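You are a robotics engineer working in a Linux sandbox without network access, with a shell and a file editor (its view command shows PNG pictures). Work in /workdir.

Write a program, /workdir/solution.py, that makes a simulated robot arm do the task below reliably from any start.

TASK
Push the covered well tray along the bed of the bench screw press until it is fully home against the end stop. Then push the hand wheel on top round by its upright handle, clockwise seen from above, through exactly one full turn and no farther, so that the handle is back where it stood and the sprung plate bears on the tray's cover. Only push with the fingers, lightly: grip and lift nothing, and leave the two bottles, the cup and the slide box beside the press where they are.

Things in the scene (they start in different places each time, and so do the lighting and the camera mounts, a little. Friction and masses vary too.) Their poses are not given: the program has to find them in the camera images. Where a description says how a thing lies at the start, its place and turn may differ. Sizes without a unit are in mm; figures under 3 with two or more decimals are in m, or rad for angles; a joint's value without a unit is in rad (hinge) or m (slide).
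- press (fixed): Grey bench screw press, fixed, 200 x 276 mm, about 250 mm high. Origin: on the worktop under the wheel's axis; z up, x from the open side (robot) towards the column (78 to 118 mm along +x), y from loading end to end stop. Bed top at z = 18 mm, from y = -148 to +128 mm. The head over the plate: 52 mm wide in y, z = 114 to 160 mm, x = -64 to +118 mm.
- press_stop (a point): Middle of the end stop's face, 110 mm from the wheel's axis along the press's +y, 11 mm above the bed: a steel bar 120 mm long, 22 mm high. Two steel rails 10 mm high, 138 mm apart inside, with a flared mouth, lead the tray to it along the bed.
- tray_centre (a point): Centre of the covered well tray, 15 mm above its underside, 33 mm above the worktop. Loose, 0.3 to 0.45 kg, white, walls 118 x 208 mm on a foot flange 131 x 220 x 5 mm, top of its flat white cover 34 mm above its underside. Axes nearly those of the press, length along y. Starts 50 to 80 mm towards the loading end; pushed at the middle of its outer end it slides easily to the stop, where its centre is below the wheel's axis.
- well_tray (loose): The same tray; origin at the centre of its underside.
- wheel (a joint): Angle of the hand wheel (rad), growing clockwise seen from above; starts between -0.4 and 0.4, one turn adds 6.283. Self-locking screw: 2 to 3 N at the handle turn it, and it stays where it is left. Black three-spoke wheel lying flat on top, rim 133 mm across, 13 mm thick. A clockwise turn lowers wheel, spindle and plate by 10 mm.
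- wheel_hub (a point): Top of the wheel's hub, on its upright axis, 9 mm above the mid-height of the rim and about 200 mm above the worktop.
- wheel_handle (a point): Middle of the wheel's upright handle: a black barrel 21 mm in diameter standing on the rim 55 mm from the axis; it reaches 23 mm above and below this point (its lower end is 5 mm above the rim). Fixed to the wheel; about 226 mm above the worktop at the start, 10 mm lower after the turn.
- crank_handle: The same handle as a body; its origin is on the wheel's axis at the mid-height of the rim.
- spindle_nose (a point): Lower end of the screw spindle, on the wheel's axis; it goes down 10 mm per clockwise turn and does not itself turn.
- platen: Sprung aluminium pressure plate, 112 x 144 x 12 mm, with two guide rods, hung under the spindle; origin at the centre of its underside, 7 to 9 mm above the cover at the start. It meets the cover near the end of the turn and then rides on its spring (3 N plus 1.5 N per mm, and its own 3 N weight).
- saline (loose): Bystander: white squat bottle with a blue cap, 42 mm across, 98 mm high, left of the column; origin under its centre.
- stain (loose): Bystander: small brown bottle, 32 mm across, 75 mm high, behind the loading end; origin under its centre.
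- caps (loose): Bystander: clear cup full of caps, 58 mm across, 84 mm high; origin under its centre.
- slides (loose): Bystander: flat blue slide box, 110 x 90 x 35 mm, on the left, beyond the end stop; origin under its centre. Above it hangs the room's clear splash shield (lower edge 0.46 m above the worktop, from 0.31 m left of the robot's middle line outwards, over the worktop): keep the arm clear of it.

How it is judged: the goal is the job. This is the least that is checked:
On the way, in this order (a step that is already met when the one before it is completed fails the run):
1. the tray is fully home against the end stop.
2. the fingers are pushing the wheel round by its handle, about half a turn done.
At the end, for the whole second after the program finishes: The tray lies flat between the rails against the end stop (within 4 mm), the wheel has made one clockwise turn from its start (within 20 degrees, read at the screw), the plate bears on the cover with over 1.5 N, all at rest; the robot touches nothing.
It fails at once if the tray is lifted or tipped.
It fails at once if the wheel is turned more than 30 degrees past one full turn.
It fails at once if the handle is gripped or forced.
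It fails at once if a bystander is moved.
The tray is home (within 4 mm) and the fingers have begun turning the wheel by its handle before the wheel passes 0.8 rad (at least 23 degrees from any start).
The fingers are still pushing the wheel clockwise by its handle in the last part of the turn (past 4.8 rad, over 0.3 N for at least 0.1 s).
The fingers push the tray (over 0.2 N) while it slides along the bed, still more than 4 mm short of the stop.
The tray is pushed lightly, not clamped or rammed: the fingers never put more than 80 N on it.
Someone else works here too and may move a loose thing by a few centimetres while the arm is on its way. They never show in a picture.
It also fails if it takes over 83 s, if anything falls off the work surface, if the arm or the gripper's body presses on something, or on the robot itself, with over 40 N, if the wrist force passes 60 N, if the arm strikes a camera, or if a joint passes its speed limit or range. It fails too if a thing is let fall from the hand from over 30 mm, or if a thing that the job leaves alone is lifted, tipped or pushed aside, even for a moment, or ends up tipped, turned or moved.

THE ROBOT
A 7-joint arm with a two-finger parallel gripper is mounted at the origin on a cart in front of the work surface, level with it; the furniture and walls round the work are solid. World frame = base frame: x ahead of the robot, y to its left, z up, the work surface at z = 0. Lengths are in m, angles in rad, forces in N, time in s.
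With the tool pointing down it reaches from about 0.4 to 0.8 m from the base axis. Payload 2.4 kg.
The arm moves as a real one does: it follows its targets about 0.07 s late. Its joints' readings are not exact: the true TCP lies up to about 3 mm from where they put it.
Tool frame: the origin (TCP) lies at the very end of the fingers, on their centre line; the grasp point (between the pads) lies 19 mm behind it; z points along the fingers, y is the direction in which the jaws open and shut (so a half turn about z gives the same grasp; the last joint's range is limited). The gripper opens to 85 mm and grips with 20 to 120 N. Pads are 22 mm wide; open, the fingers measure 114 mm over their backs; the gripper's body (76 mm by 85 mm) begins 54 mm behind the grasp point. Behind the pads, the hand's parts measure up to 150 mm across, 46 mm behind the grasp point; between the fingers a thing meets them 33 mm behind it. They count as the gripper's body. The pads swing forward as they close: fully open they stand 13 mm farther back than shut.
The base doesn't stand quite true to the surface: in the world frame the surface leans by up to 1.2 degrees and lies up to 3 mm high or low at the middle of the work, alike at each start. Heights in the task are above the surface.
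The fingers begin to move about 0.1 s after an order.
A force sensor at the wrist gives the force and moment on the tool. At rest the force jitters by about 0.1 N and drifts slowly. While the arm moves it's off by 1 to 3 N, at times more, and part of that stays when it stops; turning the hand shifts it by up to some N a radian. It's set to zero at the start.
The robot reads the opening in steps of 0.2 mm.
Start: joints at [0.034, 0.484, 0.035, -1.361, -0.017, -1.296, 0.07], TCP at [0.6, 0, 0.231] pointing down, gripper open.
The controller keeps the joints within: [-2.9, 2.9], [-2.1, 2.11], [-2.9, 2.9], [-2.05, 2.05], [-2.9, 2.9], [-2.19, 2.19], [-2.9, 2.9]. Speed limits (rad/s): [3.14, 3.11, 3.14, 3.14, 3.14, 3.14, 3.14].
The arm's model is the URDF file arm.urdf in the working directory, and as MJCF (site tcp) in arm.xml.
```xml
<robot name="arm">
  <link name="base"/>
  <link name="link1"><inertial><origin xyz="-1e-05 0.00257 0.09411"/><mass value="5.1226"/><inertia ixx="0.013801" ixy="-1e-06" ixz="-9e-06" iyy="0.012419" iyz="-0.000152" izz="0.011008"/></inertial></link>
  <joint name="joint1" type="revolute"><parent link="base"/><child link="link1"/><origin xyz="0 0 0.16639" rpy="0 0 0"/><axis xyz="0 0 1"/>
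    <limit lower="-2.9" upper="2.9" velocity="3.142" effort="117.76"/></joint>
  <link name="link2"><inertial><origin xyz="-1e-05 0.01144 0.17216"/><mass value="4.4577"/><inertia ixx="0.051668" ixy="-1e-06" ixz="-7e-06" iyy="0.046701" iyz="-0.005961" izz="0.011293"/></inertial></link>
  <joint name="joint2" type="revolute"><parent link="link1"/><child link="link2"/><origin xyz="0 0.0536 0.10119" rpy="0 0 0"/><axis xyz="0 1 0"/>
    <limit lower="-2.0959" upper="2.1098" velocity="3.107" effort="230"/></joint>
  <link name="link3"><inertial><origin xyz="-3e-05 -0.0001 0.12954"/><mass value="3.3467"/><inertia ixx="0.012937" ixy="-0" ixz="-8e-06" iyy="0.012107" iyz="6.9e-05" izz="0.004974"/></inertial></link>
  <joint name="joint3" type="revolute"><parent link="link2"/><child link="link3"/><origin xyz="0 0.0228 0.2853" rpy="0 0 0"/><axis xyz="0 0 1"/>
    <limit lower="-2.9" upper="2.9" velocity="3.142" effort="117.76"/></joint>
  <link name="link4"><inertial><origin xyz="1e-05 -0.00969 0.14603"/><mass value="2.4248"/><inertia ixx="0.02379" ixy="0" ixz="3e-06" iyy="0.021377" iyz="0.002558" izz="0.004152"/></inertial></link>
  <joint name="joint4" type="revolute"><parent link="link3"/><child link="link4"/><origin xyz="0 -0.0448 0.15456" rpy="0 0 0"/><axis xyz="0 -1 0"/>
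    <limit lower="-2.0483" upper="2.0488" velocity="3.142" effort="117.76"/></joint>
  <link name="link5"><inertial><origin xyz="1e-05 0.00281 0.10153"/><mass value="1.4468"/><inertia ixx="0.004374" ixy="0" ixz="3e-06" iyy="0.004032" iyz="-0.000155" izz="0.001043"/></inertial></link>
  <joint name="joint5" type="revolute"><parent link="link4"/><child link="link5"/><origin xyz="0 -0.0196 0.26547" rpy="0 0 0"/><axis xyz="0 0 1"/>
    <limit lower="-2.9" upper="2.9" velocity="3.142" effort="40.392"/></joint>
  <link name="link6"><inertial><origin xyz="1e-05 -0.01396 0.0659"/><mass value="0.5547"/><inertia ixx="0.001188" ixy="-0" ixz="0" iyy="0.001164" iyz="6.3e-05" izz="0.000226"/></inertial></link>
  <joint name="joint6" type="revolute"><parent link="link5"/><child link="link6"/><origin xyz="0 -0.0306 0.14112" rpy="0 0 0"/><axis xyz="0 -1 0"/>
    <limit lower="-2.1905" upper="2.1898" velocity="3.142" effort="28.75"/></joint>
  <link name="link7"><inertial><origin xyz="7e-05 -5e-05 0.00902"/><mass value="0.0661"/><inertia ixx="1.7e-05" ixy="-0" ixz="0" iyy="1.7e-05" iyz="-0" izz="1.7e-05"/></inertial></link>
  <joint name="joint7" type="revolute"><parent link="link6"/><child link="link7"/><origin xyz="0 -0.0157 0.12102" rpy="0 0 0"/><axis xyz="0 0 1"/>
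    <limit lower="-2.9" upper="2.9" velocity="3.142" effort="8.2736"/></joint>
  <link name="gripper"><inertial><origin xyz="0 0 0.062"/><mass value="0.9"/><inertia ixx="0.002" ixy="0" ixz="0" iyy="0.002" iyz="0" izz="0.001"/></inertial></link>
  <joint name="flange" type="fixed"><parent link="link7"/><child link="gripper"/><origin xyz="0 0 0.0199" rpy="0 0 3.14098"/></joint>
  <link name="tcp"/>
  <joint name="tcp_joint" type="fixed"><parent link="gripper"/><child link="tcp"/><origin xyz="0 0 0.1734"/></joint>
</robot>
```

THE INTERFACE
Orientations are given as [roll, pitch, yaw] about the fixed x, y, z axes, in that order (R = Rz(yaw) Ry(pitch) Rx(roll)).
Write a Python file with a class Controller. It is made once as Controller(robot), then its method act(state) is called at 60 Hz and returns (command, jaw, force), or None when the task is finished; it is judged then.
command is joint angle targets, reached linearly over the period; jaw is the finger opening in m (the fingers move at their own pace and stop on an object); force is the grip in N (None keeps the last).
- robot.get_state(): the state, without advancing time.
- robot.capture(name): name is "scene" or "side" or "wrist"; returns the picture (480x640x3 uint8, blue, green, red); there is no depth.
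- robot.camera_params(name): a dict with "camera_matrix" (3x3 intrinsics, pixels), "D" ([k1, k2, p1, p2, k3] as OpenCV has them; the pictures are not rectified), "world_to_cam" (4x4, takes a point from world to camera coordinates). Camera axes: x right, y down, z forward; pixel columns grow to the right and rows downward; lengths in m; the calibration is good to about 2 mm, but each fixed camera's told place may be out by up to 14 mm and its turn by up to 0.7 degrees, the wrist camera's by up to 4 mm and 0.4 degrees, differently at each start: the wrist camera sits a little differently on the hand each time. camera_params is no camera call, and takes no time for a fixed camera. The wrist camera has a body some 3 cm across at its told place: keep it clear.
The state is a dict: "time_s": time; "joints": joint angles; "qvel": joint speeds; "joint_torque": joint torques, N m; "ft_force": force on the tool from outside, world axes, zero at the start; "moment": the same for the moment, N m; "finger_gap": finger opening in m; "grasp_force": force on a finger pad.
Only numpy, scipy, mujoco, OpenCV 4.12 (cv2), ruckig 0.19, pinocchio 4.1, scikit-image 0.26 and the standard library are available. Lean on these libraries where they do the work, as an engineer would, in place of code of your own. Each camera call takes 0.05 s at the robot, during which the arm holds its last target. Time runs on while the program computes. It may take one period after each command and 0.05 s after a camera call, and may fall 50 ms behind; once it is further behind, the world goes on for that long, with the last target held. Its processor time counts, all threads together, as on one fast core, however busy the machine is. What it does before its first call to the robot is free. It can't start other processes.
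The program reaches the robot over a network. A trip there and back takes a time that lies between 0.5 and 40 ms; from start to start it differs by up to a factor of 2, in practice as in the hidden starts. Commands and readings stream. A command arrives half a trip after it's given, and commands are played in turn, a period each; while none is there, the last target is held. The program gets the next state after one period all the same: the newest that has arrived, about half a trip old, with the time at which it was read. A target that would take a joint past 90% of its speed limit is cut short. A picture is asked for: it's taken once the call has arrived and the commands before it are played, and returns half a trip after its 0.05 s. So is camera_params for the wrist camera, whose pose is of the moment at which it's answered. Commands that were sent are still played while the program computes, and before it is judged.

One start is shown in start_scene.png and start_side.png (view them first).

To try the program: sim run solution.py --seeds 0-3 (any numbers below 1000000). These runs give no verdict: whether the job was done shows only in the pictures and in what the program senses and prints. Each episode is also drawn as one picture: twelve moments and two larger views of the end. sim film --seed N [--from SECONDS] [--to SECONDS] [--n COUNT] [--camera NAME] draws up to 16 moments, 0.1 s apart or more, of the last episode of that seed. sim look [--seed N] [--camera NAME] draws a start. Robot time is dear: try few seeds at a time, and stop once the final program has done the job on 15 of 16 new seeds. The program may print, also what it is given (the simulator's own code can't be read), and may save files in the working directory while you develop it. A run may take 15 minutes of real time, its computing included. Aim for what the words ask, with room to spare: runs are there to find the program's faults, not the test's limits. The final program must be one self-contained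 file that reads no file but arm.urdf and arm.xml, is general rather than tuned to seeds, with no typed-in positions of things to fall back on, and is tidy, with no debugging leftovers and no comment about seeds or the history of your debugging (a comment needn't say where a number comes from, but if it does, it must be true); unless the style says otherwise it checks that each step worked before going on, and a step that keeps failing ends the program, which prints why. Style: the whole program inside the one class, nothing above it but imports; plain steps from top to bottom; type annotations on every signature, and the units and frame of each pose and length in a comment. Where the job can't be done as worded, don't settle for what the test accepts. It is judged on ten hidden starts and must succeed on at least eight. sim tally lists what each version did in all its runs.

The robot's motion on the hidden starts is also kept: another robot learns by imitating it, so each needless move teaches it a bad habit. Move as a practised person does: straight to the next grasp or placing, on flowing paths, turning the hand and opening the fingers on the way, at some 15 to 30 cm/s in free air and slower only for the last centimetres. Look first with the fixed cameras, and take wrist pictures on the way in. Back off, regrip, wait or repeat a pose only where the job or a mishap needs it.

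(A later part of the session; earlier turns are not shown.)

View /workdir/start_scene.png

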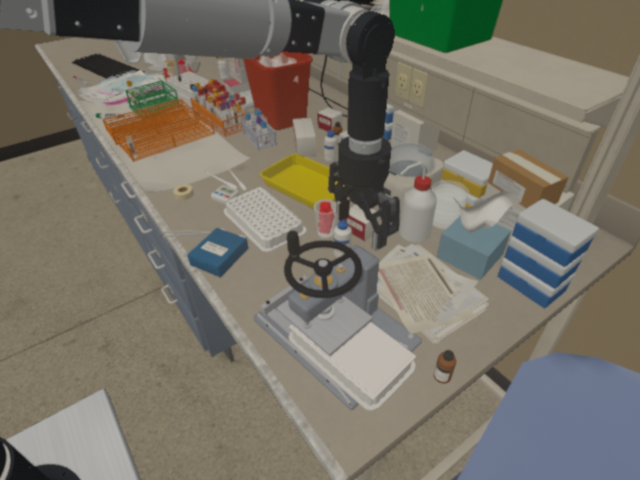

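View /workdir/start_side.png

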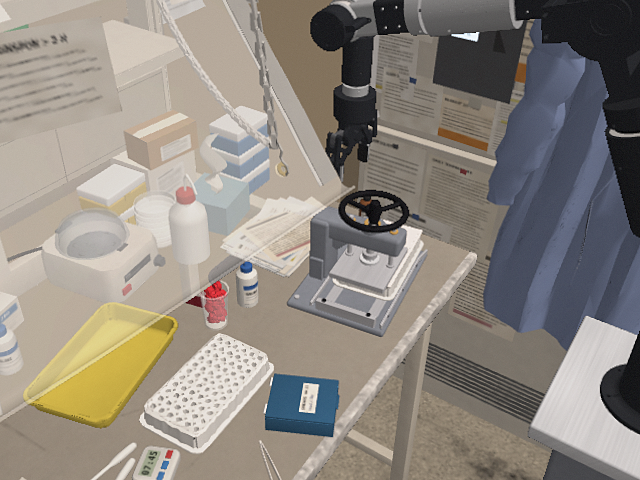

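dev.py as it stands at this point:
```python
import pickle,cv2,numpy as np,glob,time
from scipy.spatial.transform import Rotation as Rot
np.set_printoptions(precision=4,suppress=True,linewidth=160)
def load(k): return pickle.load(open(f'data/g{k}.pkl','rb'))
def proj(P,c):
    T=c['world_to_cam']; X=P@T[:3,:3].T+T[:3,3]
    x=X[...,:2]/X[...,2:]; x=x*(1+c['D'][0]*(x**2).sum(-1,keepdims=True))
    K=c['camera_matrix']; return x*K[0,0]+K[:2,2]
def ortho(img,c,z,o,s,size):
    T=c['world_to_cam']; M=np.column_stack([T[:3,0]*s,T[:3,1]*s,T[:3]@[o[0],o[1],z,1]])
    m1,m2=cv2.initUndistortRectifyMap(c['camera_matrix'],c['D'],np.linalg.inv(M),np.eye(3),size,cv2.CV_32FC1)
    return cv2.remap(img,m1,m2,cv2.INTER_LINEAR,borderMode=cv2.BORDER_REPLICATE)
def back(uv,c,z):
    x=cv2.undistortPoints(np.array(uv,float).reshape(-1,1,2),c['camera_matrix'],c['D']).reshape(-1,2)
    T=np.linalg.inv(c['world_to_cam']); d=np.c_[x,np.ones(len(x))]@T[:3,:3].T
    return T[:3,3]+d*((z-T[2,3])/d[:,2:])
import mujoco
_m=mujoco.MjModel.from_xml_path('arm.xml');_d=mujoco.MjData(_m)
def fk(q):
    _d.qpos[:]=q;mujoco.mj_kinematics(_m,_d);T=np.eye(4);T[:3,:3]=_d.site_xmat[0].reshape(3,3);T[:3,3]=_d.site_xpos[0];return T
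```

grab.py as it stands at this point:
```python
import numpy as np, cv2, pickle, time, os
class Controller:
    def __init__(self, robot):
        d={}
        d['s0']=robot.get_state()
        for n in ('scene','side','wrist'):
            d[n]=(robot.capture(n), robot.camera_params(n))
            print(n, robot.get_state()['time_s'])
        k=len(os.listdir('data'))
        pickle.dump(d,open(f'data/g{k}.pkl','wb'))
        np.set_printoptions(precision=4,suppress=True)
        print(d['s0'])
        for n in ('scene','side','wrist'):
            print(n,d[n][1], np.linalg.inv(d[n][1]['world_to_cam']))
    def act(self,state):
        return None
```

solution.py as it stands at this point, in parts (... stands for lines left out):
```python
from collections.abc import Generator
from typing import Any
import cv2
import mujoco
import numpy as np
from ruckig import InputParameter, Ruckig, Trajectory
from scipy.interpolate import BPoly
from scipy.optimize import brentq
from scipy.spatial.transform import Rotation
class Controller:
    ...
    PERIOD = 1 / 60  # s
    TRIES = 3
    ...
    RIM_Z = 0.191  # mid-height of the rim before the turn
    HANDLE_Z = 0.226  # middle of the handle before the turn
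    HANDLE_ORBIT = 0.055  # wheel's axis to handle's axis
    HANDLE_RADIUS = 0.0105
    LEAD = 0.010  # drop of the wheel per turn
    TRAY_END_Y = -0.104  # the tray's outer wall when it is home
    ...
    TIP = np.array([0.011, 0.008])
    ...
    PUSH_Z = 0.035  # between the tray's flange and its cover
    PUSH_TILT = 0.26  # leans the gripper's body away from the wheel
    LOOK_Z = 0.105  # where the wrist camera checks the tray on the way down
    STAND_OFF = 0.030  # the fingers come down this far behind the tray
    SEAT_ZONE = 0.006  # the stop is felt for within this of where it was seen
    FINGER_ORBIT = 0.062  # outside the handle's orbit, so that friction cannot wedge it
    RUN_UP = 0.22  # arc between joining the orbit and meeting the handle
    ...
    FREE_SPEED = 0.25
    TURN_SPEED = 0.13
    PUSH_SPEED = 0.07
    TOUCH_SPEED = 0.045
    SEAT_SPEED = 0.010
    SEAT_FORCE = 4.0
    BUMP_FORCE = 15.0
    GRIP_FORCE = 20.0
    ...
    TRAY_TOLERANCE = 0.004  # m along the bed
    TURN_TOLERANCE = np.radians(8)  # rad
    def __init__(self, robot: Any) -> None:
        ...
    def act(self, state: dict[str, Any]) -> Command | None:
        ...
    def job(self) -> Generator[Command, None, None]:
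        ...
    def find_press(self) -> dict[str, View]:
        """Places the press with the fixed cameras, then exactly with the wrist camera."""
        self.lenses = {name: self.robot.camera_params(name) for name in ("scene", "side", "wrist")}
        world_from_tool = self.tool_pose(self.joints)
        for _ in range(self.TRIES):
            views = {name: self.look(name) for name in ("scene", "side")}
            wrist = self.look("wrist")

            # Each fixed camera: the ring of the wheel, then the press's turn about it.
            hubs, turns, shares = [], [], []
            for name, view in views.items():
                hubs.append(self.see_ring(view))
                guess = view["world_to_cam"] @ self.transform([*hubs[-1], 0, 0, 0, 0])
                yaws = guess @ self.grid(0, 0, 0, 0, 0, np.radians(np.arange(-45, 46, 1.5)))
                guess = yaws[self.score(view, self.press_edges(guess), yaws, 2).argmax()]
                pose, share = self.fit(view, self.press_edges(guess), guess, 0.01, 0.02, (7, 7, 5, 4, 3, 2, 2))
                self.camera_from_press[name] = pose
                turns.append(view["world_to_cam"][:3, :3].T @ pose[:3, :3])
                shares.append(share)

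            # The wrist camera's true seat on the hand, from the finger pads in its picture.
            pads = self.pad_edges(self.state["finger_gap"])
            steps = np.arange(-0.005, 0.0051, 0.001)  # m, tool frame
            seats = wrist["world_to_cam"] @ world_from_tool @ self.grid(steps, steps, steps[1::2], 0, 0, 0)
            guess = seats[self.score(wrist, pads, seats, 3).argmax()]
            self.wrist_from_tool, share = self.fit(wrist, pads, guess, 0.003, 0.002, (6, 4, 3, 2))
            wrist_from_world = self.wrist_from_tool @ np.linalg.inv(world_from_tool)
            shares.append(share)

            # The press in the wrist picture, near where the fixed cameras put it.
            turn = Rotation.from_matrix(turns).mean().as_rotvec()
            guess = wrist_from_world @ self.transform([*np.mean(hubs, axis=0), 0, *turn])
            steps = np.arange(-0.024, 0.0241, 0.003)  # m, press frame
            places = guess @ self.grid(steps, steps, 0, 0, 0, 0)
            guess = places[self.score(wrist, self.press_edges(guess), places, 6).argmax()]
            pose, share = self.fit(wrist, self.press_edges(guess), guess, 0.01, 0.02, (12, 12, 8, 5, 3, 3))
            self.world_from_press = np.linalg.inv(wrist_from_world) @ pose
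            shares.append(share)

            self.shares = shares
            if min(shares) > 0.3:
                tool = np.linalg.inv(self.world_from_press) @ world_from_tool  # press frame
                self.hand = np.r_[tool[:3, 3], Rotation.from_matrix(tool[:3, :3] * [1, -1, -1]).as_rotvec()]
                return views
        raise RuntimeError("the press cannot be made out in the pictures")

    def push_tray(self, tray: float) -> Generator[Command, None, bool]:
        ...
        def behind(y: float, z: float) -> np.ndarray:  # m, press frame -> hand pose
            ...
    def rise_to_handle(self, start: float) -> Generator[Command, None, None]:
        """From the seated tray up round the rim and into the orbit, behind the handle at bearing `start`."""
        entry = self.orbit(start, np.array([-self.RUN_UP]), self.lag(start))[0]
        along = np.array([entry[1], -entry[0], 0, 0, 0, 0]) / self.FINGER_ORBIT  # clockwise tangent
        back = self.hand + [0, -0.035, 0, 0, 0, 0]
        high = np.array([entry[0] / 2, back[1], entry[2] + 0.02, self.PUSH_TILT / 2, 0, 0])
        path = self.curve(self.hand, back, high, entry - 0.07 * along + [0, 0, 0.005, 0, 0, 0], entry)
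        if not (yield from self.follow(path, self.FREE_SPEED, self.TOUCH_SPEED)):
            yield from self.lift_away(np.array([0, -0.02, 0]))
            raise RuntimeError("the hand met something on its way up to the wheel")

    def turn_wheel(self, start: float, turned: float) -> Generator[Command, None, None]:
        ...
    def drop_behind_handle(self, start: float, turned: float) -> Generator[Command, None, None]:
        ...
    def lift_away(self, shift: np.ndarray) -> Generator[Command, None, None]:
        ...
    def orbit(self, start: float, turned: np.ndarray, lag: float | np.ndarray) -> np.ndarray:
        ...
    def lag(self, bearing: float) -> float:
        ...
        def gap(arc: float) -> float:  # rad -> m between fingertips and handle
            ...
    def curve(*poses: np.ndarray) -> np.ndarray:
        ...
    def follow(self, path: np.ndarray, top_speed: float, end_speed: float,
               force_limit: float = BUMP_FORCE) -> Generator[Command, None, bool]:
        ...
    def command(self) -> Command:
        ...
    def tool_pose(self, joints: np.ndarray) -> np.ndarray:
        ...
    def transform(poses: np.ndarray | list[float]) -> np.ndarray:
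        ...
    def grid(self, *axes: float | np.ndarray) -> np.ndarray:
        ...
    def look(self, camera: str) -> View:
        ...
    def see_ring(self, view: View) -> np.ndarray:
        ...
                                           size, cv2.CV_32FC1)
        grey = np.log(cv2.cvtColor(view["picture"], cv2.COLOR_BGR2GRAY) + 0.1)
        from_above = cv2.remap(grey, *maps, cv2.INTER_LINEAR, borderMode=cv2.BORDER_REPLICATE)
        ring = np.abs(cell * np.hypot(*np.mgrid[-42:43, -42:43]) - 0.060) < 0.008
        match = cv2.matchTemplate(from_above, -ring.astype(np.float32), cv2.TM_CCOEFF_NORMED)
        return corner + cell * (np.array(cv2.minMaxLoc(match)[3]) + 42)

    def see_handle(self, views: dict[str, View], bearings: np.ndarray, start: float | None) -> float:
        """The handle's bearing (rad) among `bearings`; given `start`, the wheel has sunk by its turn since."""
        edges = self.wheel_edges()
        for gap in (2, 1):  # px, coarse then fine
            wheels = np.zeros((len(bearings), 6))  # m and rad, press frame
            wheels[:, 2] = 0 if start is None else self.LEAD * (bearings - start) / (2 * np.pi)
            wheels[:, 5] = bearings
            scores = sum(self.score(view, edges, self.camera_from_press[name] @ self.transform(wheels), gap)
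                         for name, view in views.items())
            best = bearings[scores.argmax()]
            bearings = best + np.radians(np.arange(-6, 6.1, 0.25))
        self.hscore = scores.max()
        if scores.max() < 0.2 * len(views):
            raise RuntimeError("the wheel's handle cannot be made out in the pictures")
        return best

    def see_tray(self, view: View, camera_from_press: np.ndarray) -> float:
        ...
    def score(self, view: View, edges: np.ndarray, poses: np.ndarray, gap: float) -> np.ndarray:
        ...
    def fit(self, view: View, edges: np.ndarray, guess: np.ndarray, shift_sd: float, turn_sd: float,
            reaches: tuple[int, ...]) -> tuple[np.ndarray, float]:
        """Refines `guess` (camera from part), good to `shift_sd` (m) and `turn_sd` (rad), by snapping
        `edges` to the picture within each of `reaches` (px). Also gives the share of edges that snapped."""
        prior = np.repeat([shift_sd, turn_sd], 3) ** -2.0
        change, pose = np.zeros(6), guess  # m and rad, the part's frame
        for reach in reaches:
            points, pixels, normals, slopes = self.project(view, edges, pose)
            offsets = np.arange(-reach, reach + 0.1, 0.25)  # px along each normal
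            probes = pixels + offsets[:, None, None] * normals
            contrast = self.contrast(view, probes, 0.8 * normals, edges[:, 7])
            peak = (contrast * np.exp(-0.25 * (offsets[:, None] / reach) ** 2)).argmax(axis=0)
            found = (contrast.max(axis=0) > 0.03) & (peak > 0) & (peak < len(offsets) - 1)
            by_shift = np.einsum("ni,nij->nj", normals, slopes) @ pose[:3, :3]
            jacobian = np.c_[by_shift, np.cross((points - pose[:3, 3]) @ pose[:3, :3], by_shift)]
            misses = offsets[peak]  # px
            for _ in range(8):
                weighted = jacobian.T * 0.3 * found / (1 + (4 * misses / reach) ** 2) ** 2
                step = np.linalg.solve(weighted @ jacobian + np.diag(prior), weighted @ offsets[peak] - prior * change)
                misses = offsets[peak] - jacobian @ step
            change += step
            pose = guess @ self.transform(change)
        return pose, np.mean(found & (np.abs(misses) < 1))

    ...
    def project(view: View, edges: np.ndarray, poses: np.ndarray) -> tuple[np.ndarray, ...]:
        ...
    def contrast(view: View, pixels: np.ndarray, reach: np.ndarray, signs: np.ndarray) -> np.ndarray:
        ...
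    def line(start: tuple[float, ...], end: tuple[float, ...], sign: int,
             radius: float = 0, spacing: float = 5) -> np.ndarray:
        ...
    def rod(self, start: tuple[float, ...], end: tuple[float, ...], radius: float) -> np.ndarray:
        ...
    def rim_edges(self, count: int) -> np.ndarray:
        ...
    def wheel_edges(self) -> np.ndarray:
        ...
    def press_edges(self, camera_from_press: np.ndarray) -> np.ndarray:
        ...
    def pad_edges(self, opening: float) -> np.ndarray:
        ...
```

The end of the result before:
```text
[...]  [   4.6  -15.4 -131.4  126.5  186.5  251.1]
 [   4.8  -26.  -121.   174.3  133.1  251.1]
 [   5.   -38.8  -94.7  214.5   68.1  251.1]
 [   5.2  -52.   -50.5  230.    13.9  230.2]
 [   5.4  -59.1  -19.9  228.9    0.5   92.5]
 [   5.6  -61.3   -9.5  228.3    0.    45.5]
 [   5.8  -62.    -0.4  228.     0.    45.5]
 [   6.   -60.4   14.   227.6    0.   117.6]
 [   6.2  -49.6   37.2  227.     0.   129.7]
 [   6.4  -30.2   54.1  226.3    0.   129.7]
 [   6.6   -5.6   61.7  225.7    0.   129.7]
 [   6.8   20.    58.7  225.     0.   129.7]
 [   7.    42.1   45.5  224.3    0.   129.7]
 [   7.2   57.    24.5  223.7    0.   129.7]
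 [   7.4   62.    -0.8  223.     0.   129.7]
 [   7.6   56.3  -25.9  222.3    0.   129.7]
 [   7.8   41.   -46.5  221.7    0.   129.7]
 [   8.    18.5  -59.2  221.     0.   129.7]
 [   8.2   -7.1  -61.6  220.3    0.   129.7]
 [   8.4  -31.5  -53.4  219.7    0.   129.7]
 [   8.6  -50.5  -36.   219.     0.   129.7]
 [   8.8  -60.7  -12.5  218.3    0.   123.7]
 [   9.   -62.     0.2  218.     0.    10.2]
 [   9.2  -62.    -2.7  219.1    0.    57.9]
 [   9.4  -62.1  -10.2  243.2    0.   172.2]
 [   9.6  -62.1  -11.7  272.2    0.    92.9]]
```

```bash
cd /workdir; python - <<'E'
s=open('solution.py').read()
s=s.replace('''                guess = yaws[self.score(view, self.press_edges(guess), yaws, 2).argmax()]
                pose, share = self.fit(view, self.press_edges(guess), guess, 0.01, 0.02, (7, 7, 5, 4, 3, 2, 2))
''','''                pose, share = self.see_press(view, yaws, 2)
''')
s=s.replace('''            places = guess @ self.grid(steps, steps, 0, 0, 0, 0)
            guess = places[self.score(wrist, self.press_edges(guess), places, 6).argmax()]
            pose, share = self.fit(wrist, self.press_edges(guess), guess, 0.01, 0.02, (12, 12, 8, 5, 3, 3))
''','''            pose, share = self.see_press(wrist, guess @ self.grid(steps, steps, 0, 0, 0, 0), 6)
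''')
s=s.replace('''    def see_handle(''','''    def see_press(self, view: View, guesses: np.ndarray, gap: float) -> tuple[np.ndarray, float]:
        """camera_from_press (m) and its share of matched edges, from `guesses` spaced about `gap` px."""
        best = guesses[self.score(view, self.press_edges(guesses[len(guesses) // 2]), guesses, gap).argmax()]
        edges = self.press_edges(best)
        reaches = (2 * gap + 2, 2 * gap, gap + 2, 4, 3, 2)  # px
        return max((self.fit(view, edges, guess, 0.01, 0.02, reaches)
                    for guess in best @ self.grid(0, 0, 0, 0, 0, np.radians([-2, 0, 2]))), key=lambda fit: fit[1])

    def see_handle(''')
s=s.replace("reaches: tuple[int, ...]","reaches: tuple[float, ...]")
s=s.replace("entry[2] + 0.02, self.PUSH_TILT / 2","entry[2] + 0.035, self.PUSH_TILT / 2").replace("entry - 0.07 * along + [0, 0, 0.005, 0, 0, 0]","entry - 0.07 * along + [0, 0, 0.01, 0, 0, 0]")
open('solution.py','w').write(s)
E
python off.py; python dry.py | head -10
cat > mk.sh <<'E'
cat solution.py > logged.py
cat >> logged.py <<'F'


import pickle, os, time as _t
_C=Controller
class _R:
    def __init__(s,r,log): s.r=r; s.log=log
    def get_state(s): return s.r.get_state()
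    def camera_params(s,n):
        c=s.r.camera_params(n); s.log['cams'][n]=c; return c
    def capture(s,n):
        im=s.r.capture(n); s.log['pics'].append((n,im,s.r.get_state())); return im
class Controller(_C):
    def __init__(self,robot):
        self.log=dict(cams={},pics=[],t=[],ev=[],s0=robot.get_state())
        super().__init__(_R(robot,self.log))
    def see_tray(self,*a):
        r=super().see_tray(*a); self.log['ev'].append(('tray',self.state['time_s'],r,self.tscore.max() if hasattr(self,'tscore') else 0)); return r
    def see_handle(self,*a):
        r=super().see_handle(*a); self.log['ev'].append(('handle',self.state['time_s'],r,getattr(self,'hscore',0))); return r
    def follow(self,*a):
        r=yield from super().follow(*a); self.log['ev'].append(('follow',self.state['time_s'],r,self.hand.copy())); return r
    def act(self,state):
        c=super().act(state)
        self.log['t'].append((state,self.hand.copy(),self.joints.copy()))
        if c is None:
            L=self.log; L['W']=self.world_from_press; L['wt']=self.wrist_from_tool; L['cp']=self.camera_from_press
            k=len(os.listdir('data'))
            d={n:(next(p[1] for p in L['pics'] if p[0]==n),L['cams'][n]) for n in ('scene','side','wrist')}; d['s0']=L['s0']; d['log']=L
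            pickle.dump(d,open(f'data/g{k}.pkl','wb')); print('log',k)
        return c
F
E
sh mk.sh; sim run logged.py --seeds 2
```

```text
0 [ 0.5221  0.0751 -0.0006] [0.42 0.83 8.48] [0.93 0.91 0.88 0.61] cam [ 3.2 -0.7  1.3] [-0.01 -0.    0.01] h 146.7 [148.2 146.5] 0.79 tray -64.0 0.81 -62.5 0.89 0.53
1 [ 0.5351  0.0883 -0.0016] [0.14 0.82 8.35] [0.95 0.91 0.88 0.55] cam [2.7 3.3 0.3] [-0.01  0.    0.01] h 128.7 [129.5 128. ] 0.7 tray -67.0 0.68 -68.0 0.82 0.38
2 [ 0.513   0.006  -0.0018] [-0.13  0.87 -4.74] [0.95 0.96 0.81 0.73] cam [4.  0.3 0.2] [0. 0. 0.] h 135.5 [135.8 135.2] 0.63 tray -59.5 0.88 -58.5 0.74 0.55
3 [ 0.4994  0.0767 -0.0008] [0.33 0.98 1.9 ] [0.96 0.93 0.86 0.55] cam [0.8 0.5 1.9] [-0.01  0.   -0.  ] h 121.2 [121.2 121.3] 0.68 tray -66.5 0.84 -66.5 0.59 0.57
4 [ 0.5322  0.0221 -0.0023] [ 0.02  0.92 -6.49] [0.96 0.95 0.87 0.68] cam [ 0.4  0.6 -2.5] [-0. -0. -0.] h 114.8 [114.8 115.2] 0.58 tray -69.0 0.89 -68.0 0.73 0.41
5 [ 0.5319  0.0735 -0.0023] [-0.02  0.8  -0.02] [0.96 0.95 0.85 0.64] cam [-1.8 -0.2 -0.7] [ 0. -0.  0.] h 135.5 [135.5 135. ] 0.71 tray -71.0 0.9 -70.5 0.87 0.7
Done: wheel turned 360 degrees, tray 0.0 mm from the stop.
9.65 qmax [0.4  0.7  0.14 1.76 0.21 1.32 0.54] v [0.66 0.46 0.18 0.37 0.39 0.42 0.95] acc 0.9941983205376362 clear [20. 48. 52. 29. 15.]
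Done: wheel turned 360 degrees, tray 0.0 mm from the stop.
9.95 qmax [0.5  0.65 0.07 1.79 0.28 1.31 0.53] v [0.63 0.44 0.2  0.36 0.34 0.42 0.82] acc 0.9941983205376362 clear [20. 48. 52. 29. 15.]
Done: wheel turned 360 degrees, tray 0.0 mm from the stop.
9.916666666666666 qmax [0.52 0.66 0.08 1.85 0.25 1.31 0.63] v [0.68 0.47 0.21 0.35 0.35 0.44 0.8 ] acc 1.0420836792802408 clear [20. 48. 52. 29. 15.]
Done: wheel turned 360 degrees, tray 0.0 mm from the stop.
9.616666666666667 qmax [0.35 0.74 0.16 1.67 0.19 1.35 0.47] v [0.72 0.44 0.16 0.4  0.42 0.4  0.99] acc 0.9941983205376362 clear [19. 48. 52. 29. 15.]
Done: wheel turned 360 degrees, tray 0.0 mm from the stop.
9.85 qmax [0.49 0.71 0.09 1.67 0.24 1.33 0.48] v [0.65 0.4  0.18 0.39 0.34 0.41 0.73] acc 1.0420836792802408 clear [20. 48. 52. 29. 15.]
seed 2: ran (11.58 s, 0.14 s of it while the program computed)
  peaks (forces smoothed over 0.04 s; joint_speed as a share of its limit): {'wrist_N': 5.5, 'joint_speed': 0.25}
  printed:
    Done: wheel turned 359 degrees, tray 1.0 mm from the stop.
    log 6
seed 2 drawn, picture: /workdir/pics/film_7_2.png
1 run
```

View /workdir/pics/film_7_2.png

```bash
cd /workdir; cat > trace.py <<'E'
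from dev import *
import sys
def series(k):
    L=load(k)['log'];W=L['W'];Wi=np.linalg.inv(W)
    t=np.array([s['time_s'] for s,_,_ in L['t']]);F=np.array([s['ft_force'] for s,_,_ in L['t']])@W[:3,:3]
    P=np.array([(Wi@fk(s['joints']))[:3,3] for s,_,_ in L['t']]);H=np.array([h for _,h,_ in L['t']])
    return L,t,F,P,H
if __name__=='__main__':
    L,t,F,P,H=series(int(sys.argv[1]));st=int(sys.argv[2])
    for e in L['ev']:print(e)
    g=np.array([(s['finger_gap']*1000,s['grasp_force']) for s,_,_ in L['t']])
    b=np.arctan2(P[:,1],P[:,0]);ft=F[:,0]*np.sin(b)-F[:,1]*np.cos(b);fr=F[:,0]*np.cos(b)+F[:,1]*np.sin(b)
    print('t P H F bearing ft fr gap');print(np.c_[t,P*1000,H[:,:3]*1000,F,np.degrees(b),ft,fr,g][::st].round(2))
E
python - <<'E'
import numpy as np,sys;np.set_printoptions(threshold=10**6);sys.argv=['',6,5];exec(open('trace.py').read())
E
```

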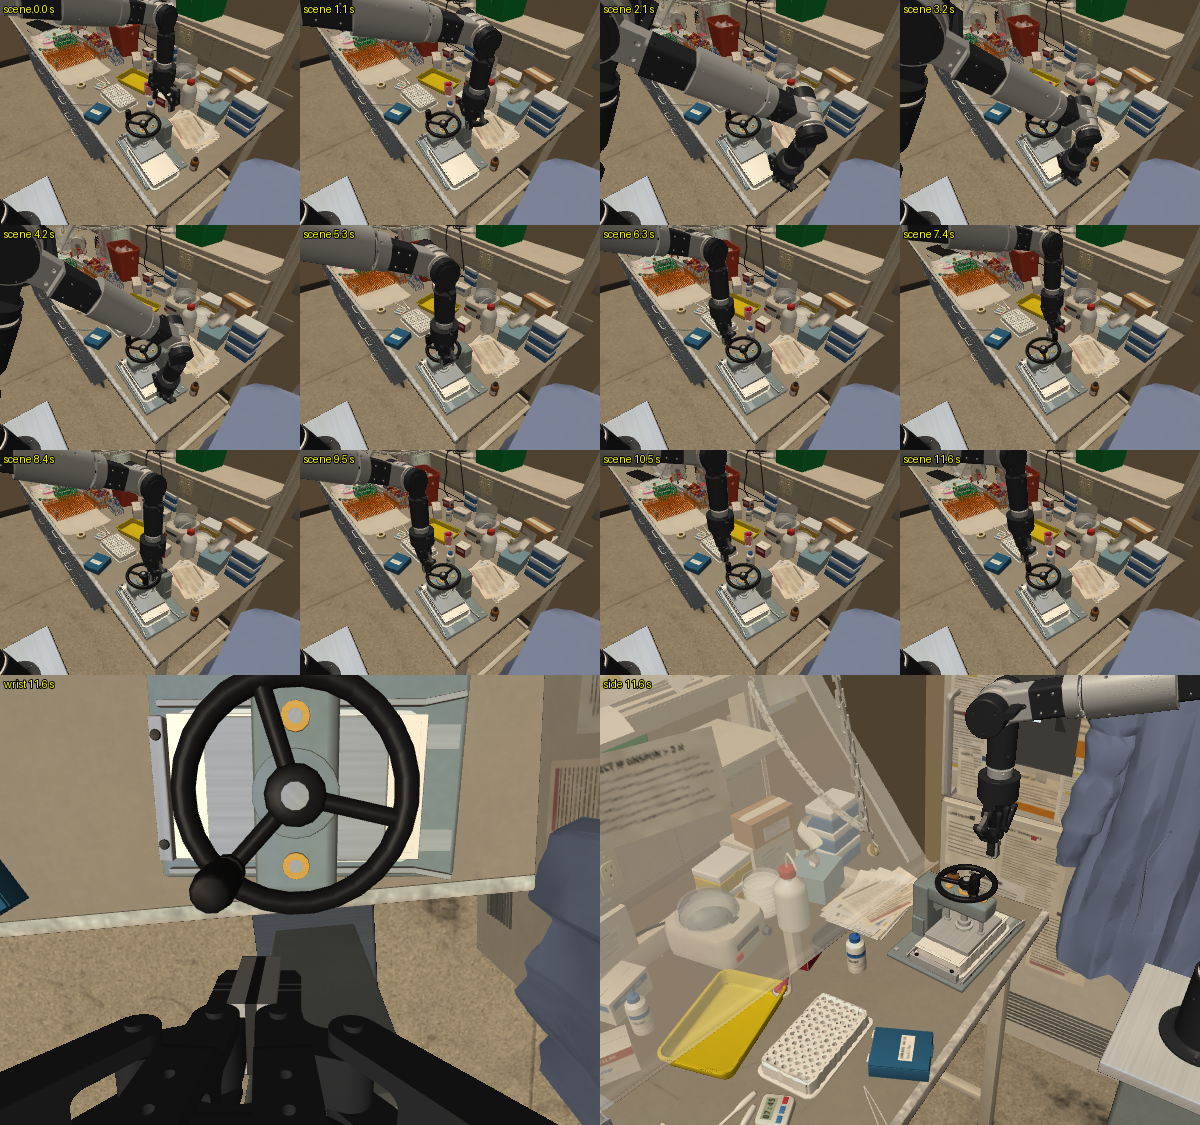

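```text
('handle', 0.0, np.float64(2.3649211364523164), np.float64(1.4250239591385871))
('tray', 0.0, np.float64(-0.05949999999999994), np.float64(0.8837903261498674))
('follow', 1.875, True, array([ 0.    , -0.2015,  0.105 ,  0.26  ,  0.    ,  0.    ]))
('tray', 1.875, np.float64(-0.06049999999999994), np.float64(0.9915136877909814))
('follow', 2.625, True, array([ 0.    , -0.1765,  0.035 ,  0.26  ,  0.    ,  0.    ]))
('follow', 3.575, True, array([ 0.   , -0.118,  0.035,  0.26 ,  0.   ,  0.   ]))
('follow', 4.125, False, array([ 0.    , -0.1125,  0.035 ,  0.26  ,  0.    ,  0.    ]))
('follow', 5.775, True, array([-0.0612,  0.0099,  0.2284,  0.    ,  0.    ,  0.    ]))
('tray', 5.775, np.float64(-0.0009999999999998899), np.float64(0.8801192628998771))
('follow', 6.15, True, array([-0.0576,  0.023 ,  0.228 ,  0.    ,  0.    ,  0.    ]))
('follow', 9.3833, True, array([-0.0576,  0.023 ,  0.218 ,  0.    ,  0.    ,  0.    ]))
('follow', 10.1167, True, array([-0.062 ,  0.0119,  0.278 ,  0.    ,  0.    ,  0.    ]))
('handle', 10.1167, np.float64(-3.9051742013373123), np.float64(1.4850595035122938))
('tray', 10.1167, np.float64(-0.0009999999999998899), np.float64(0.8797243592332893))
t P H F bearing ft fr gap
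[[   0.     83.36    0.74  234.05   83.36    0.74  234.05    0.      0.      0.      0.51    0.      0.     85.43    0.  ]
 [   0.48   83.36    0.69  234.08   82.98   -0.17  234.04    0.08    0.14    0.15    0.47   -0.14    0.09   85.43    0.  ]
 [   0.56   83.24    0.5   234.15   81.14   -4.65  234.02    0.44    0.42    0.12    0.35   -0.41    0.44   80.91    0.  ]
 [   0.64   81.85   -1.49  234.02   77.45  -13.59  233.88    0.27    1.5     0.03   -1.04   -1.51    0.24   69.87    0.  ]
 [   0.72   78.46   -8.64  233.69   71.92  -27.    233.39    0.14    0.35    0.38   -6.28   -0.36    0.11   57.92    0.  ]
 [   0.81   73.2   -21.66  233.39   64.72  -44.46  232.22    0.58    0.67    2.08  -16.48   -0.81    0.36   45.25    0.  ]
 [   0.89   66.36  -38.68  232.7    56.87  -63.52  230.14    1.52   -0.72    1.18  -30.24   -0.14    1.67   32.22    0.  ]
 [   0.98   58.38  -58.34  231.13   49.04  -82.52  227.04   -0.07    0.28    2.36  -44.98   -0.15   -0.25   18.82    0.  ]
 [   1.06   50.43  -78.16  228.55   41.29 -101.32  222.72   -0.53   -1.01    0.7   -57.17    0.99    0.56    5.97    0.  ]
 [   1.14   42.7   -97.28  224.62   33.69 -119.77  216.92   -0.43   -1.16    1.51  -66.3     0.86    0.89    0.      0.  ]
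 [   1.23   35.1  -115.98  219.58   26.32 -137.64  209.28   -0.88   -1.54    0.63  -73.16    1.29    1.22    0.      0.  ]
 [   1.31   27.79 -134.12  213.26   19.36 -154.53  199.41    0.11   -1.65   -0.3   -78.29    0.22    1.64    0.      0.  ]
 [   1.39   20.88 -151.44  204.29   13.04 -169.86  186.9     0.44   -1.35   -1.18  -82.15   -0.25    1.39    0.      0.  ]
 [   1.48   14.46 -167.44  192.43    7.71 -182.79  171.56    0.62   -0.36   -1.72  -85.06   -0.59    0.41    0.      0.  ]
 [   1.56    8.89 -181.36  177.67    3.71 -192.5   153.71   -0.29    0.65   -0.56  -87.19    0.26   -0.66    0.      0.  ]
 [   1.64    4.24 -192.91  160.26    1.32 -198.29  135.47    0.75   -1.05   -0.4   -88.74   -0.73    1.06    0.      0.  ]
 [   1.72    0.73 -200.7   141.42    0.33 -200.71  120.62    0.14   -2.03   -1.5   -89.79   -0.14    2.03    0.      0.  ]
 [   1.81   -1.13 -203.56  124.68    0.03 -201.42  110.11    0.5    -0.31   -1.87  -90.32   -0.5     0.3     0.      0.  ]
 [   1.98   -1.05 -202.5   105.47    0.   -201.52  101.6    -0.49    0.11   -1.88  -90.3     0.49   -0.11    0.      0.  ]
 [   2.06    0.06 -202.11  103.81    0.   -201.64   91.63    0.46   -0.92    0.28  -89.98   -0.46    0.92    0.      0.  ]
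 [   2.14    1.69 -202.24   96.62    0.   -201.54   79.28    0.1    -0.62    1.    -89.52   -0.09    0.62    0.      0.  ]
 [   2.22    1.05 -201.51   83.65    0.   -200.62   66.7    -0.25    0.6    -0.57  -89.7     0.25   -0.6     0.      0.  ]
 [   2.31    0.26 -200.36   69.69    0.   -198.14   54.34    0.6    -0.17   -0.1   -89.93   -0.6     0.17    0.      0.  ]
 [   2.39    0.04 -198.44   56.74    0.   -192.78   43.1    -0.74   -0.44   -0.21  -89.99    0.74    0.44    0.      0.  ]
 [   2.48   -0.17 -194.58   44.94    0.   -184.78   36.61   -0.64   -1.46   -0.92  -90.05    0.64    1.46    0.      0.  ]
 [   2.56   -1.04 -187.47   36.37    0.   -178.9    35.12   -0.     -0.57   -0.4   -90.32   -0.      0.57    0.      0.  ]
 [   2.64   -1.39 -179.67   33.51    0.   -174.97   35.      0.06   -0.32   -0.93  -90.44   -0.06    0.32    0.      0.  ]
 [   2.72   -0.58 -175.21   33.88    0.   -169.99   35.      0.77    0.25   -0.49  -90.19   -0.77   -0.25    0.      0.  ]
 [   2.81    0.22 -171.78   34.79    0.   -164.2    35.     -0.33   -1.67   -0.95  -89.93    0.34    1.66   -0.      0.18]
 [   2.89    0.07 -166.46   35.05    0.   -158.4    35.     -0.97   -0.91   -1.67  -89.98    0.97    0.91   -0.      0.43]
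 [   2.98   -0.18 -160.44   34.99    0.   -152.6    35.      0.18   -1.89   -0.63  -90.07   -0.18    1.89   -0.      0.56]
 [   3.06   -0.09 -154.2    35.06    0.   -146.8    35.     -0.53   -1.85   -0.68  -90.03    0.53    1.85   -0.      0.45]
 [   3.14   -0.02 -148.18   35.03    0.   -141.     35.      0.07   -1.93   -0.62  -90.01   -0.07    1.93   -0.      0.5 ]
 [   3.22    0.02 -142.23   35.05    0.   -135.2    35.      0.25   -2.14   -0.7   -89.99   -0.25    2.14   -0.      0.51]
 [   3.31    0.01 -136.41   35.04    0.   -129.4    35.      0.51   -2.42   -0.19  -89.99   -0.51    2.42   -0.      0.53]
 [   3.39   -0.01 -130.6    35.04    0.   -123.64   35.      0.27   -1.75   -0.03  -90.     -0.27    1.75   -0.      0.55]
 [   3.48   -0.01 -124.72   35.02    0.   -119.4    35.     -0.54   -1.51   -0.31  -90.      0.54    1.51   -0.      0.55]
 [   3.56   -0.08 -119.67   35.04    0.   -118.     35.      0.41   -0.55   -0.77  -90.04   -0.41    0.55   -0.      0.43]
 [   3.64   -0.04 -117.32   35.07    0.   -117.16   35.      0.1    -1.26   -0.16  -90.02   -0.1     1.26   -0.      0.44]
 [   3.72    0.11 -116.9    35.05    0.   -116.32   35.     -0.36   -1.72    0.39  -89.95    0.36    1.72   -0.      0.58]
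 [   3.81    0.22 -116.46   35.04    0.   -115.48   35.     -0.17   -1.41    0.5   -89.89    0.17    1.41   -0.      0.65]
 [   3.89    0.15 -115.78   35.02    0.   -114.65   35.      0.08   -1.47    0.64  -89.93   -0.07    1.47   -0.      0.64]
 [   3.98    0.15 -114.95   35.05    0.   -113.81   35.      0.03   -1.53    0.57  -89.92   -0.03    1.53   -0.      0.65]
 [   4.06    0.06 -114.03   35.01    0.   -112.97   35.      0.65   -1.82    0.21  -89.97   -0.65    1.82   -0.      0.65]
 [   4.14    0.23 -113.53   35.03   -0.   -112.5    35.      0.02   -5.06    0.74  -89.88   -0.01    5.06   -0.      2.21]
 [   4.22    0.66 -113.32   35.09   -0.02 -114.02   35.18    1.22   -5.93   -0.53  -89.66   -1.18    5.94   -0.      2.84]
 [   4.31    0.64 -113.43   35.08   -0.44 -118.86   38.13    1.52   -3.92   -0.57  -89.68   -1.5     3.92   -0.      1.82]
 [   4.39   -1.41 -114.47   36.1    -1.79 -124.26   47.06   -0.52   -0.05   -0.91  -90.71    0.52    0.06   -0.      0.  ]
 [   4.47   -2.92 -119.47   42.73   -4.18 -128.52   61.64   -0.93    0.66   -0.47  -91.4     0.95   -0.63    0.      0.  ]
 [   4.56   -4.61 -126.3    56.56   -7.59 -131.07   80.62    1.02   -0.25   -1.52  -92.09   -1.03    0.21    0.      0.  ]
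 [   4.64   -7.55 -130.85   75.39  -11.62 -131.62  100.93    0.52   -1.28    0.67  -93.3    -0.59    1.24    0.      0.  ]
 [   4.72  -11.13 -132.26   96.45  -16.05 -130.35  121.15    0.94   -0.76    0.57  -94.81   -1.      0.68    0.      0.  ]
 [   4.81  -15.24 -131.36  117.36  -20.89 -127.34  141.08    1.16    0.92   -0.89  -96.62   -1.05   -1.05    0.      0.  ]
 [   4.89  -19.97 -128.72  137.51  -26.17 -122.46  160.53    0.3    -1.63    0.06  -98.82   -0.55    1.57    0.      0.  ]
 [   4.97  -25.19 -124.25  157.08  -31.92 -115.46  179.16   -0.73   -1.25   -1.97 -101.46    0.47    1.37    0.      0.  ]
 [   5.06  -30.76 -117.84  176.    -38.12 -105.9   196.47   -0.45   -1.05   -0.9  -104.63    0.17    1.13    0.      0.  ]
 [   5.14  -35.93 -109.14  194.43  -44.63  -93.33  211.58   -0.65   -1.8    -0.1  -108.22    0.06    1.92    0.      0.  ]
 [   5.22  -41.84  -97.39  210.66  -51.06  -77.53  223.27    0.52   -0.74   -0.8  -113.25   -0.77    0.48    0.      0.  ]
 [   5.31  -48.35  -82.27  223.46  -56.7   -58.98  230.46   -0.38    0.2    -1.79 -120.44    0.43    0.01    0.      0.  ]
 [   5.39  -54.45  -65.06  232.14  -60.77  -38.95  233.09   -1.02    1.01   -0.14 -129.93    1.43   -0.12    0.      0.  ]
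 [   5.48  -59.06  -45.15  235.95  -62.67  -20.32  232.43   -0.08   -0.82    0.15 -142.6    -0.6     0.55    0.      0.  ]
 [   5.56  -62.3   -25.01  235.82  -62.77   -6.11  230.73   -2.23    1.47    0.76 -158.13    2.19    1.52    0.      0.  ]
 [   5.64  -63.01   -8.85  234.15  -62.09    3.26  229.34   -0.21    1.58   -0.29 -172.      1.6    -0.01    0.      0.  ]
 [   5.72  -62.62    1.72  232.44  -61.43    8.42  228.57    0.7     0.08    0.83  178.42    0.1    -0.7     0.      0.  ]
 [   5.88  -62.07    9.41  228.94  -60.8    12.15  228.29    0.39   -0.43   -0.09  171.38   -0.37   -0.45    0.      0.  ]
 [   5.97  -61.54   10.05  228.59  -59.94   15.85  228.19   -0.63   -0.58    0.07  170.72   -0.68    0.53    0.      0.  ]
 [   6.05  -60.44   13.52  228.53  -58.86   19.48  228.1    -1.02   -0.13    0.73  167.39   -0.35    0.97    0.      0.  ]
 [   6.13  -59.1    17.9   228.39  -57.56   23.04  228.     -0.1    -0.44   -0.07  163.15   -0.45   -0.03    0.      0.  ]
 [   6.22  -57.66   21.93  228.12  -55.82   26.98  227.89    0.27   -0.54   -0.08  159.17   -0.41   -0.44    0.      0.  ]
 [   6.3   -56.05   25.47  227.99  -52.13   33.57  227.7     0.6    -3.65   -0.07  155.56   -3.07   -2.06   -0.      1.19]
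 [   6.38  -53.05   30.27  227.91  -45.77   41.83  227.43   -0.92   -4.37   -1.05  150.29   -4.25   -1.37   -0.      1.29]
 [   6.47  -47.52   38.85  227.73  -37.82   49.13  227.15   -1.12   -1.99    0.36  140.73   -2.25   -0.39   -0.      0.95]
 [   6.55  -39.71   48.09  227.32  -28.73   54.94  226.87   -0.9    -1.64   -0.34  129.55   -1.73   -0.69   -0.      0.87]
 [   6.63  -30.77   54.8   226.75  -18.76   59.09  226.6    -2.9    -2.72   -0.11  119.32   -3.87   -0.95   -0.      0.96]
 [   6.72  -21.1    59.42  226.29   -8.23   61.45  226.32   -0.92   -1.52   -1.15  109.55   -1.38   -1.13    0.      1.08]
 [   6.8   -10.98   62.86  225.85    2.55   61.95  226.04   -1.1    -1.23   -0.03   99.9    -1.29   -1.03    0.      1.13]
 [   6.88   -0.24   64.55  225.48   13.26   60.56  225.76   -1.7    -0.79    1.24   90.22   -1.7    -0.79    0.      0.88]
 [   6.97   10.35   64.08  225.09   23.56   57.35  225.49   -4.23   -2.85    0.3    80.83   -3.72   -3.49    0.      1.67]
 [   7.05   20.47   60.71  224.65   33.15   52.39  225.21   -3.84   -0.71    0.23   71.37   -3.41   -1.9     0.      1.39]
 [   7.13   30.63   56.67  224.3    41.73   45.85  224.93   -1.58    0.56    0.32   61.6    -1.65   -0.26   -0.      0.96]
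 [   7.22   39.9    51.14  224.02   49.05   37.92  224.65   -1.61    1.77   -0.08   52.04   -2.36    0.41   -0.      0.85]
 [   7.3    47.8    43.8   223.97   54.88   28.83  224.38   -0.88    1.76    0.68   42.5    -1.89    0.54   -0.      0.89]
 [   7.38   53.92   34.4   223.87   59.05   18.88  224.1    -2.19    2.27   -0.41   32.54   -3.09   -0.62   -0.      1.02]
 [   7.47   58.41   23.01  223.73   61.43    8.35  223.82   -1.52    1.97   -0.32   21.5    -2.39   -0.69   -0.      1.16]
 [   7.55   61.16   11.21  223.57   61.95   -2.43  223.54   -1.59    2.36    0.08   10.39   -2.61   -1.13   -0.      1.29]
 [   7.63   62.16   -0.15  223.6    60.59  -13.14  223.27   -0.28    2.21   -0.39   -0.14   -2.21   -0.28   -0.      0.99]
 [   7.72   62.39  -11.23  223.48   57.4   -23.45  222.99    1.1     1.78   -0.84  -10.2    -1.95    0.76   -0.      0.78]
 [   7.8    59.42  -21.84  223.     52.46  -33.04  222.71   -0.39    2.38    0.89  -20.18   -2.1    -1.18   -0.      0.9 ]
 [   7.88   54.1   -31.46  222.51   45.93  -41.64  222.43    0.25    1.08    0.16  -30.18   -1.06   -0.32   -0.      0.94]
 [   7.97   47.79  -40.54  222.4    38.02  -48.98  222.16    1.62    0.84    0.13  -40.31   -1.69    0.7    -0.      0.8 ]
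 [   8.05   40.07  -48.38  222.34   28.94  -54.83  221.88    1.95    1.99    0.54  -50.37   -2.77   -0.29   -0.      0.86]
 [   8.13   31.1   -54.5   222.15   19.    -59.02  221.6     1.96    1.63    0.45  -60.29   -2.51   -0.44   -0.      0.93]
 [   8.22   21.35  -58.92  221.97    8.47  -61.42  221.32    1.89    1.42   -0.1   -70.08   -2.26   -0.69    0.      1.08]
 [   8.3    11.02  -62.28  221.79   -2.31  -61.96  221.05    2.3     2.1     0.09  -79.96   -2.63   -1.67    0.      1.05]
 [   8.38    0.19  -64.28  221.62  -13.02  -60.62  220.77    2.75   -0.13    0.25  -89.83   -2.75    0.14    0.      0.83]
 [   8.47  -10.33  -63.47  221.45  -23.33  -57.44  220.49    4.99    0.96   -0.29  -99.24   -4.77   -1.75    0.      1.53]
 [   8.55  -20.65  -60.38  221.23  -32.94  -52.52  220.21    4.2     0.84   -0.67 -108.88   -3.71   -2.15    0.      1.24]
 [   8.63  -30.76  -56.08  220.97  -41.55  -46.02  219.94    3.28   -1.68   -0.51 -118.74   -3.69   -0.11   -0.      0.98]
 [   8.72  -40.04  -50.11  220.64  -48.9   -38.11  219.66    2.3    -2.03   -1.05 -128.62   -3.06    0.15   -0.      0.84]
 [   8.8   -48.02  -42.92  220.26  -54.77  -29.05  219.38    1.87   -2.85    0.86 -138.21   -3.37    0.51   -0.      0.93]
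 [   8.88  -54.08  -33.79  219.89  -58.98  -19.12  219.1     1.45   -2.67   -0.12 -148.     -3.03    0.19   -0.      1.02]
 [   8.97  -58.45  -22.92  219.49  -61.4    -8.6   218.83    1.55   -2.91   -0.53 -158.59   -3.28   -0.38   -0.      1.15]
 [   9.05  -61.08  -11.68  219.2   -61.96    2.18  218.55    2.13   -3.6     0.46 -169.17   -3.93   -1.41   -0.      1.3 ]
 [   9.13  -62.26   -0.58  218.81  -60.71   12.57  218.28    1.12   -4.17   -1.27 -179.47   -4.18   -1.08   -0.      1.02]
 [   9.22  -62.42   10.27  218.22  -58.71   19.92  218.09    0.06   -2.12   -1.36  170.65   -2.08   -0.4    -0.      0.74]
 [   9.3   -60.4    19.39  217.82  -57.67   22.76  218.01   -0.65   -1.61   -0.06  162.2    -1.73    0.13   -0.      0.68]
 [   9.38  -58.19   23.49  217.67  -57.56   23.03  218.     -1.16   -1.48    0.63  158.01   -1.8     0.53   -0.      0.97]
 [   9.47  -57.89   23.93  217.63  -57.93   22.12  218.11   -1.54   -1.32    1.31  157.54   -1.8     0.92   -0.      0.85]
 [   9.55  -57.93   23.84  217.62  -59.32   18.63  220.97   -1.44   -0.65    0.83  157.63   -1.14    1.09   -0.      0.67]
 [   9.63  -58.5    21.89  219.12  -60.65   15.32  229.91    0.71   -0.41   -0.69  159.48   -0.13   -0.81    0.      0.  ]
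 [   9.72  -61.7    17.14  225.55  -61.47   13.27  243.23    0.86   -0.93   -0.62  164.48   -0.67   -1.08    0.      0.  ]
 [   9.8   -62.59   14.02  238.68  -61.86   12.29  257.4     0.28   -1.51   -0.77  167.38   -1.41   -0.61    0.      0.  ]
 [   9.88  -62.24   12.46  254.05  -61.99   11.96  268.88    0.     -0.2    -0.59  168.68   -0.19   -0.04    0.      0.  ]
 [   9.97  -61.82   11.41  267.23  -62.02   11.9   275.65   -0.1    -1.41    1.86  169.54   -1.4    -0.15    0.      0.  ]
 [  10.05  -61.54   11.43  275.5   -62.02   11.89  277.88    0.18   -0.18    1.54  169.48   -0.14   -0.21    0.      0.  ]]
```

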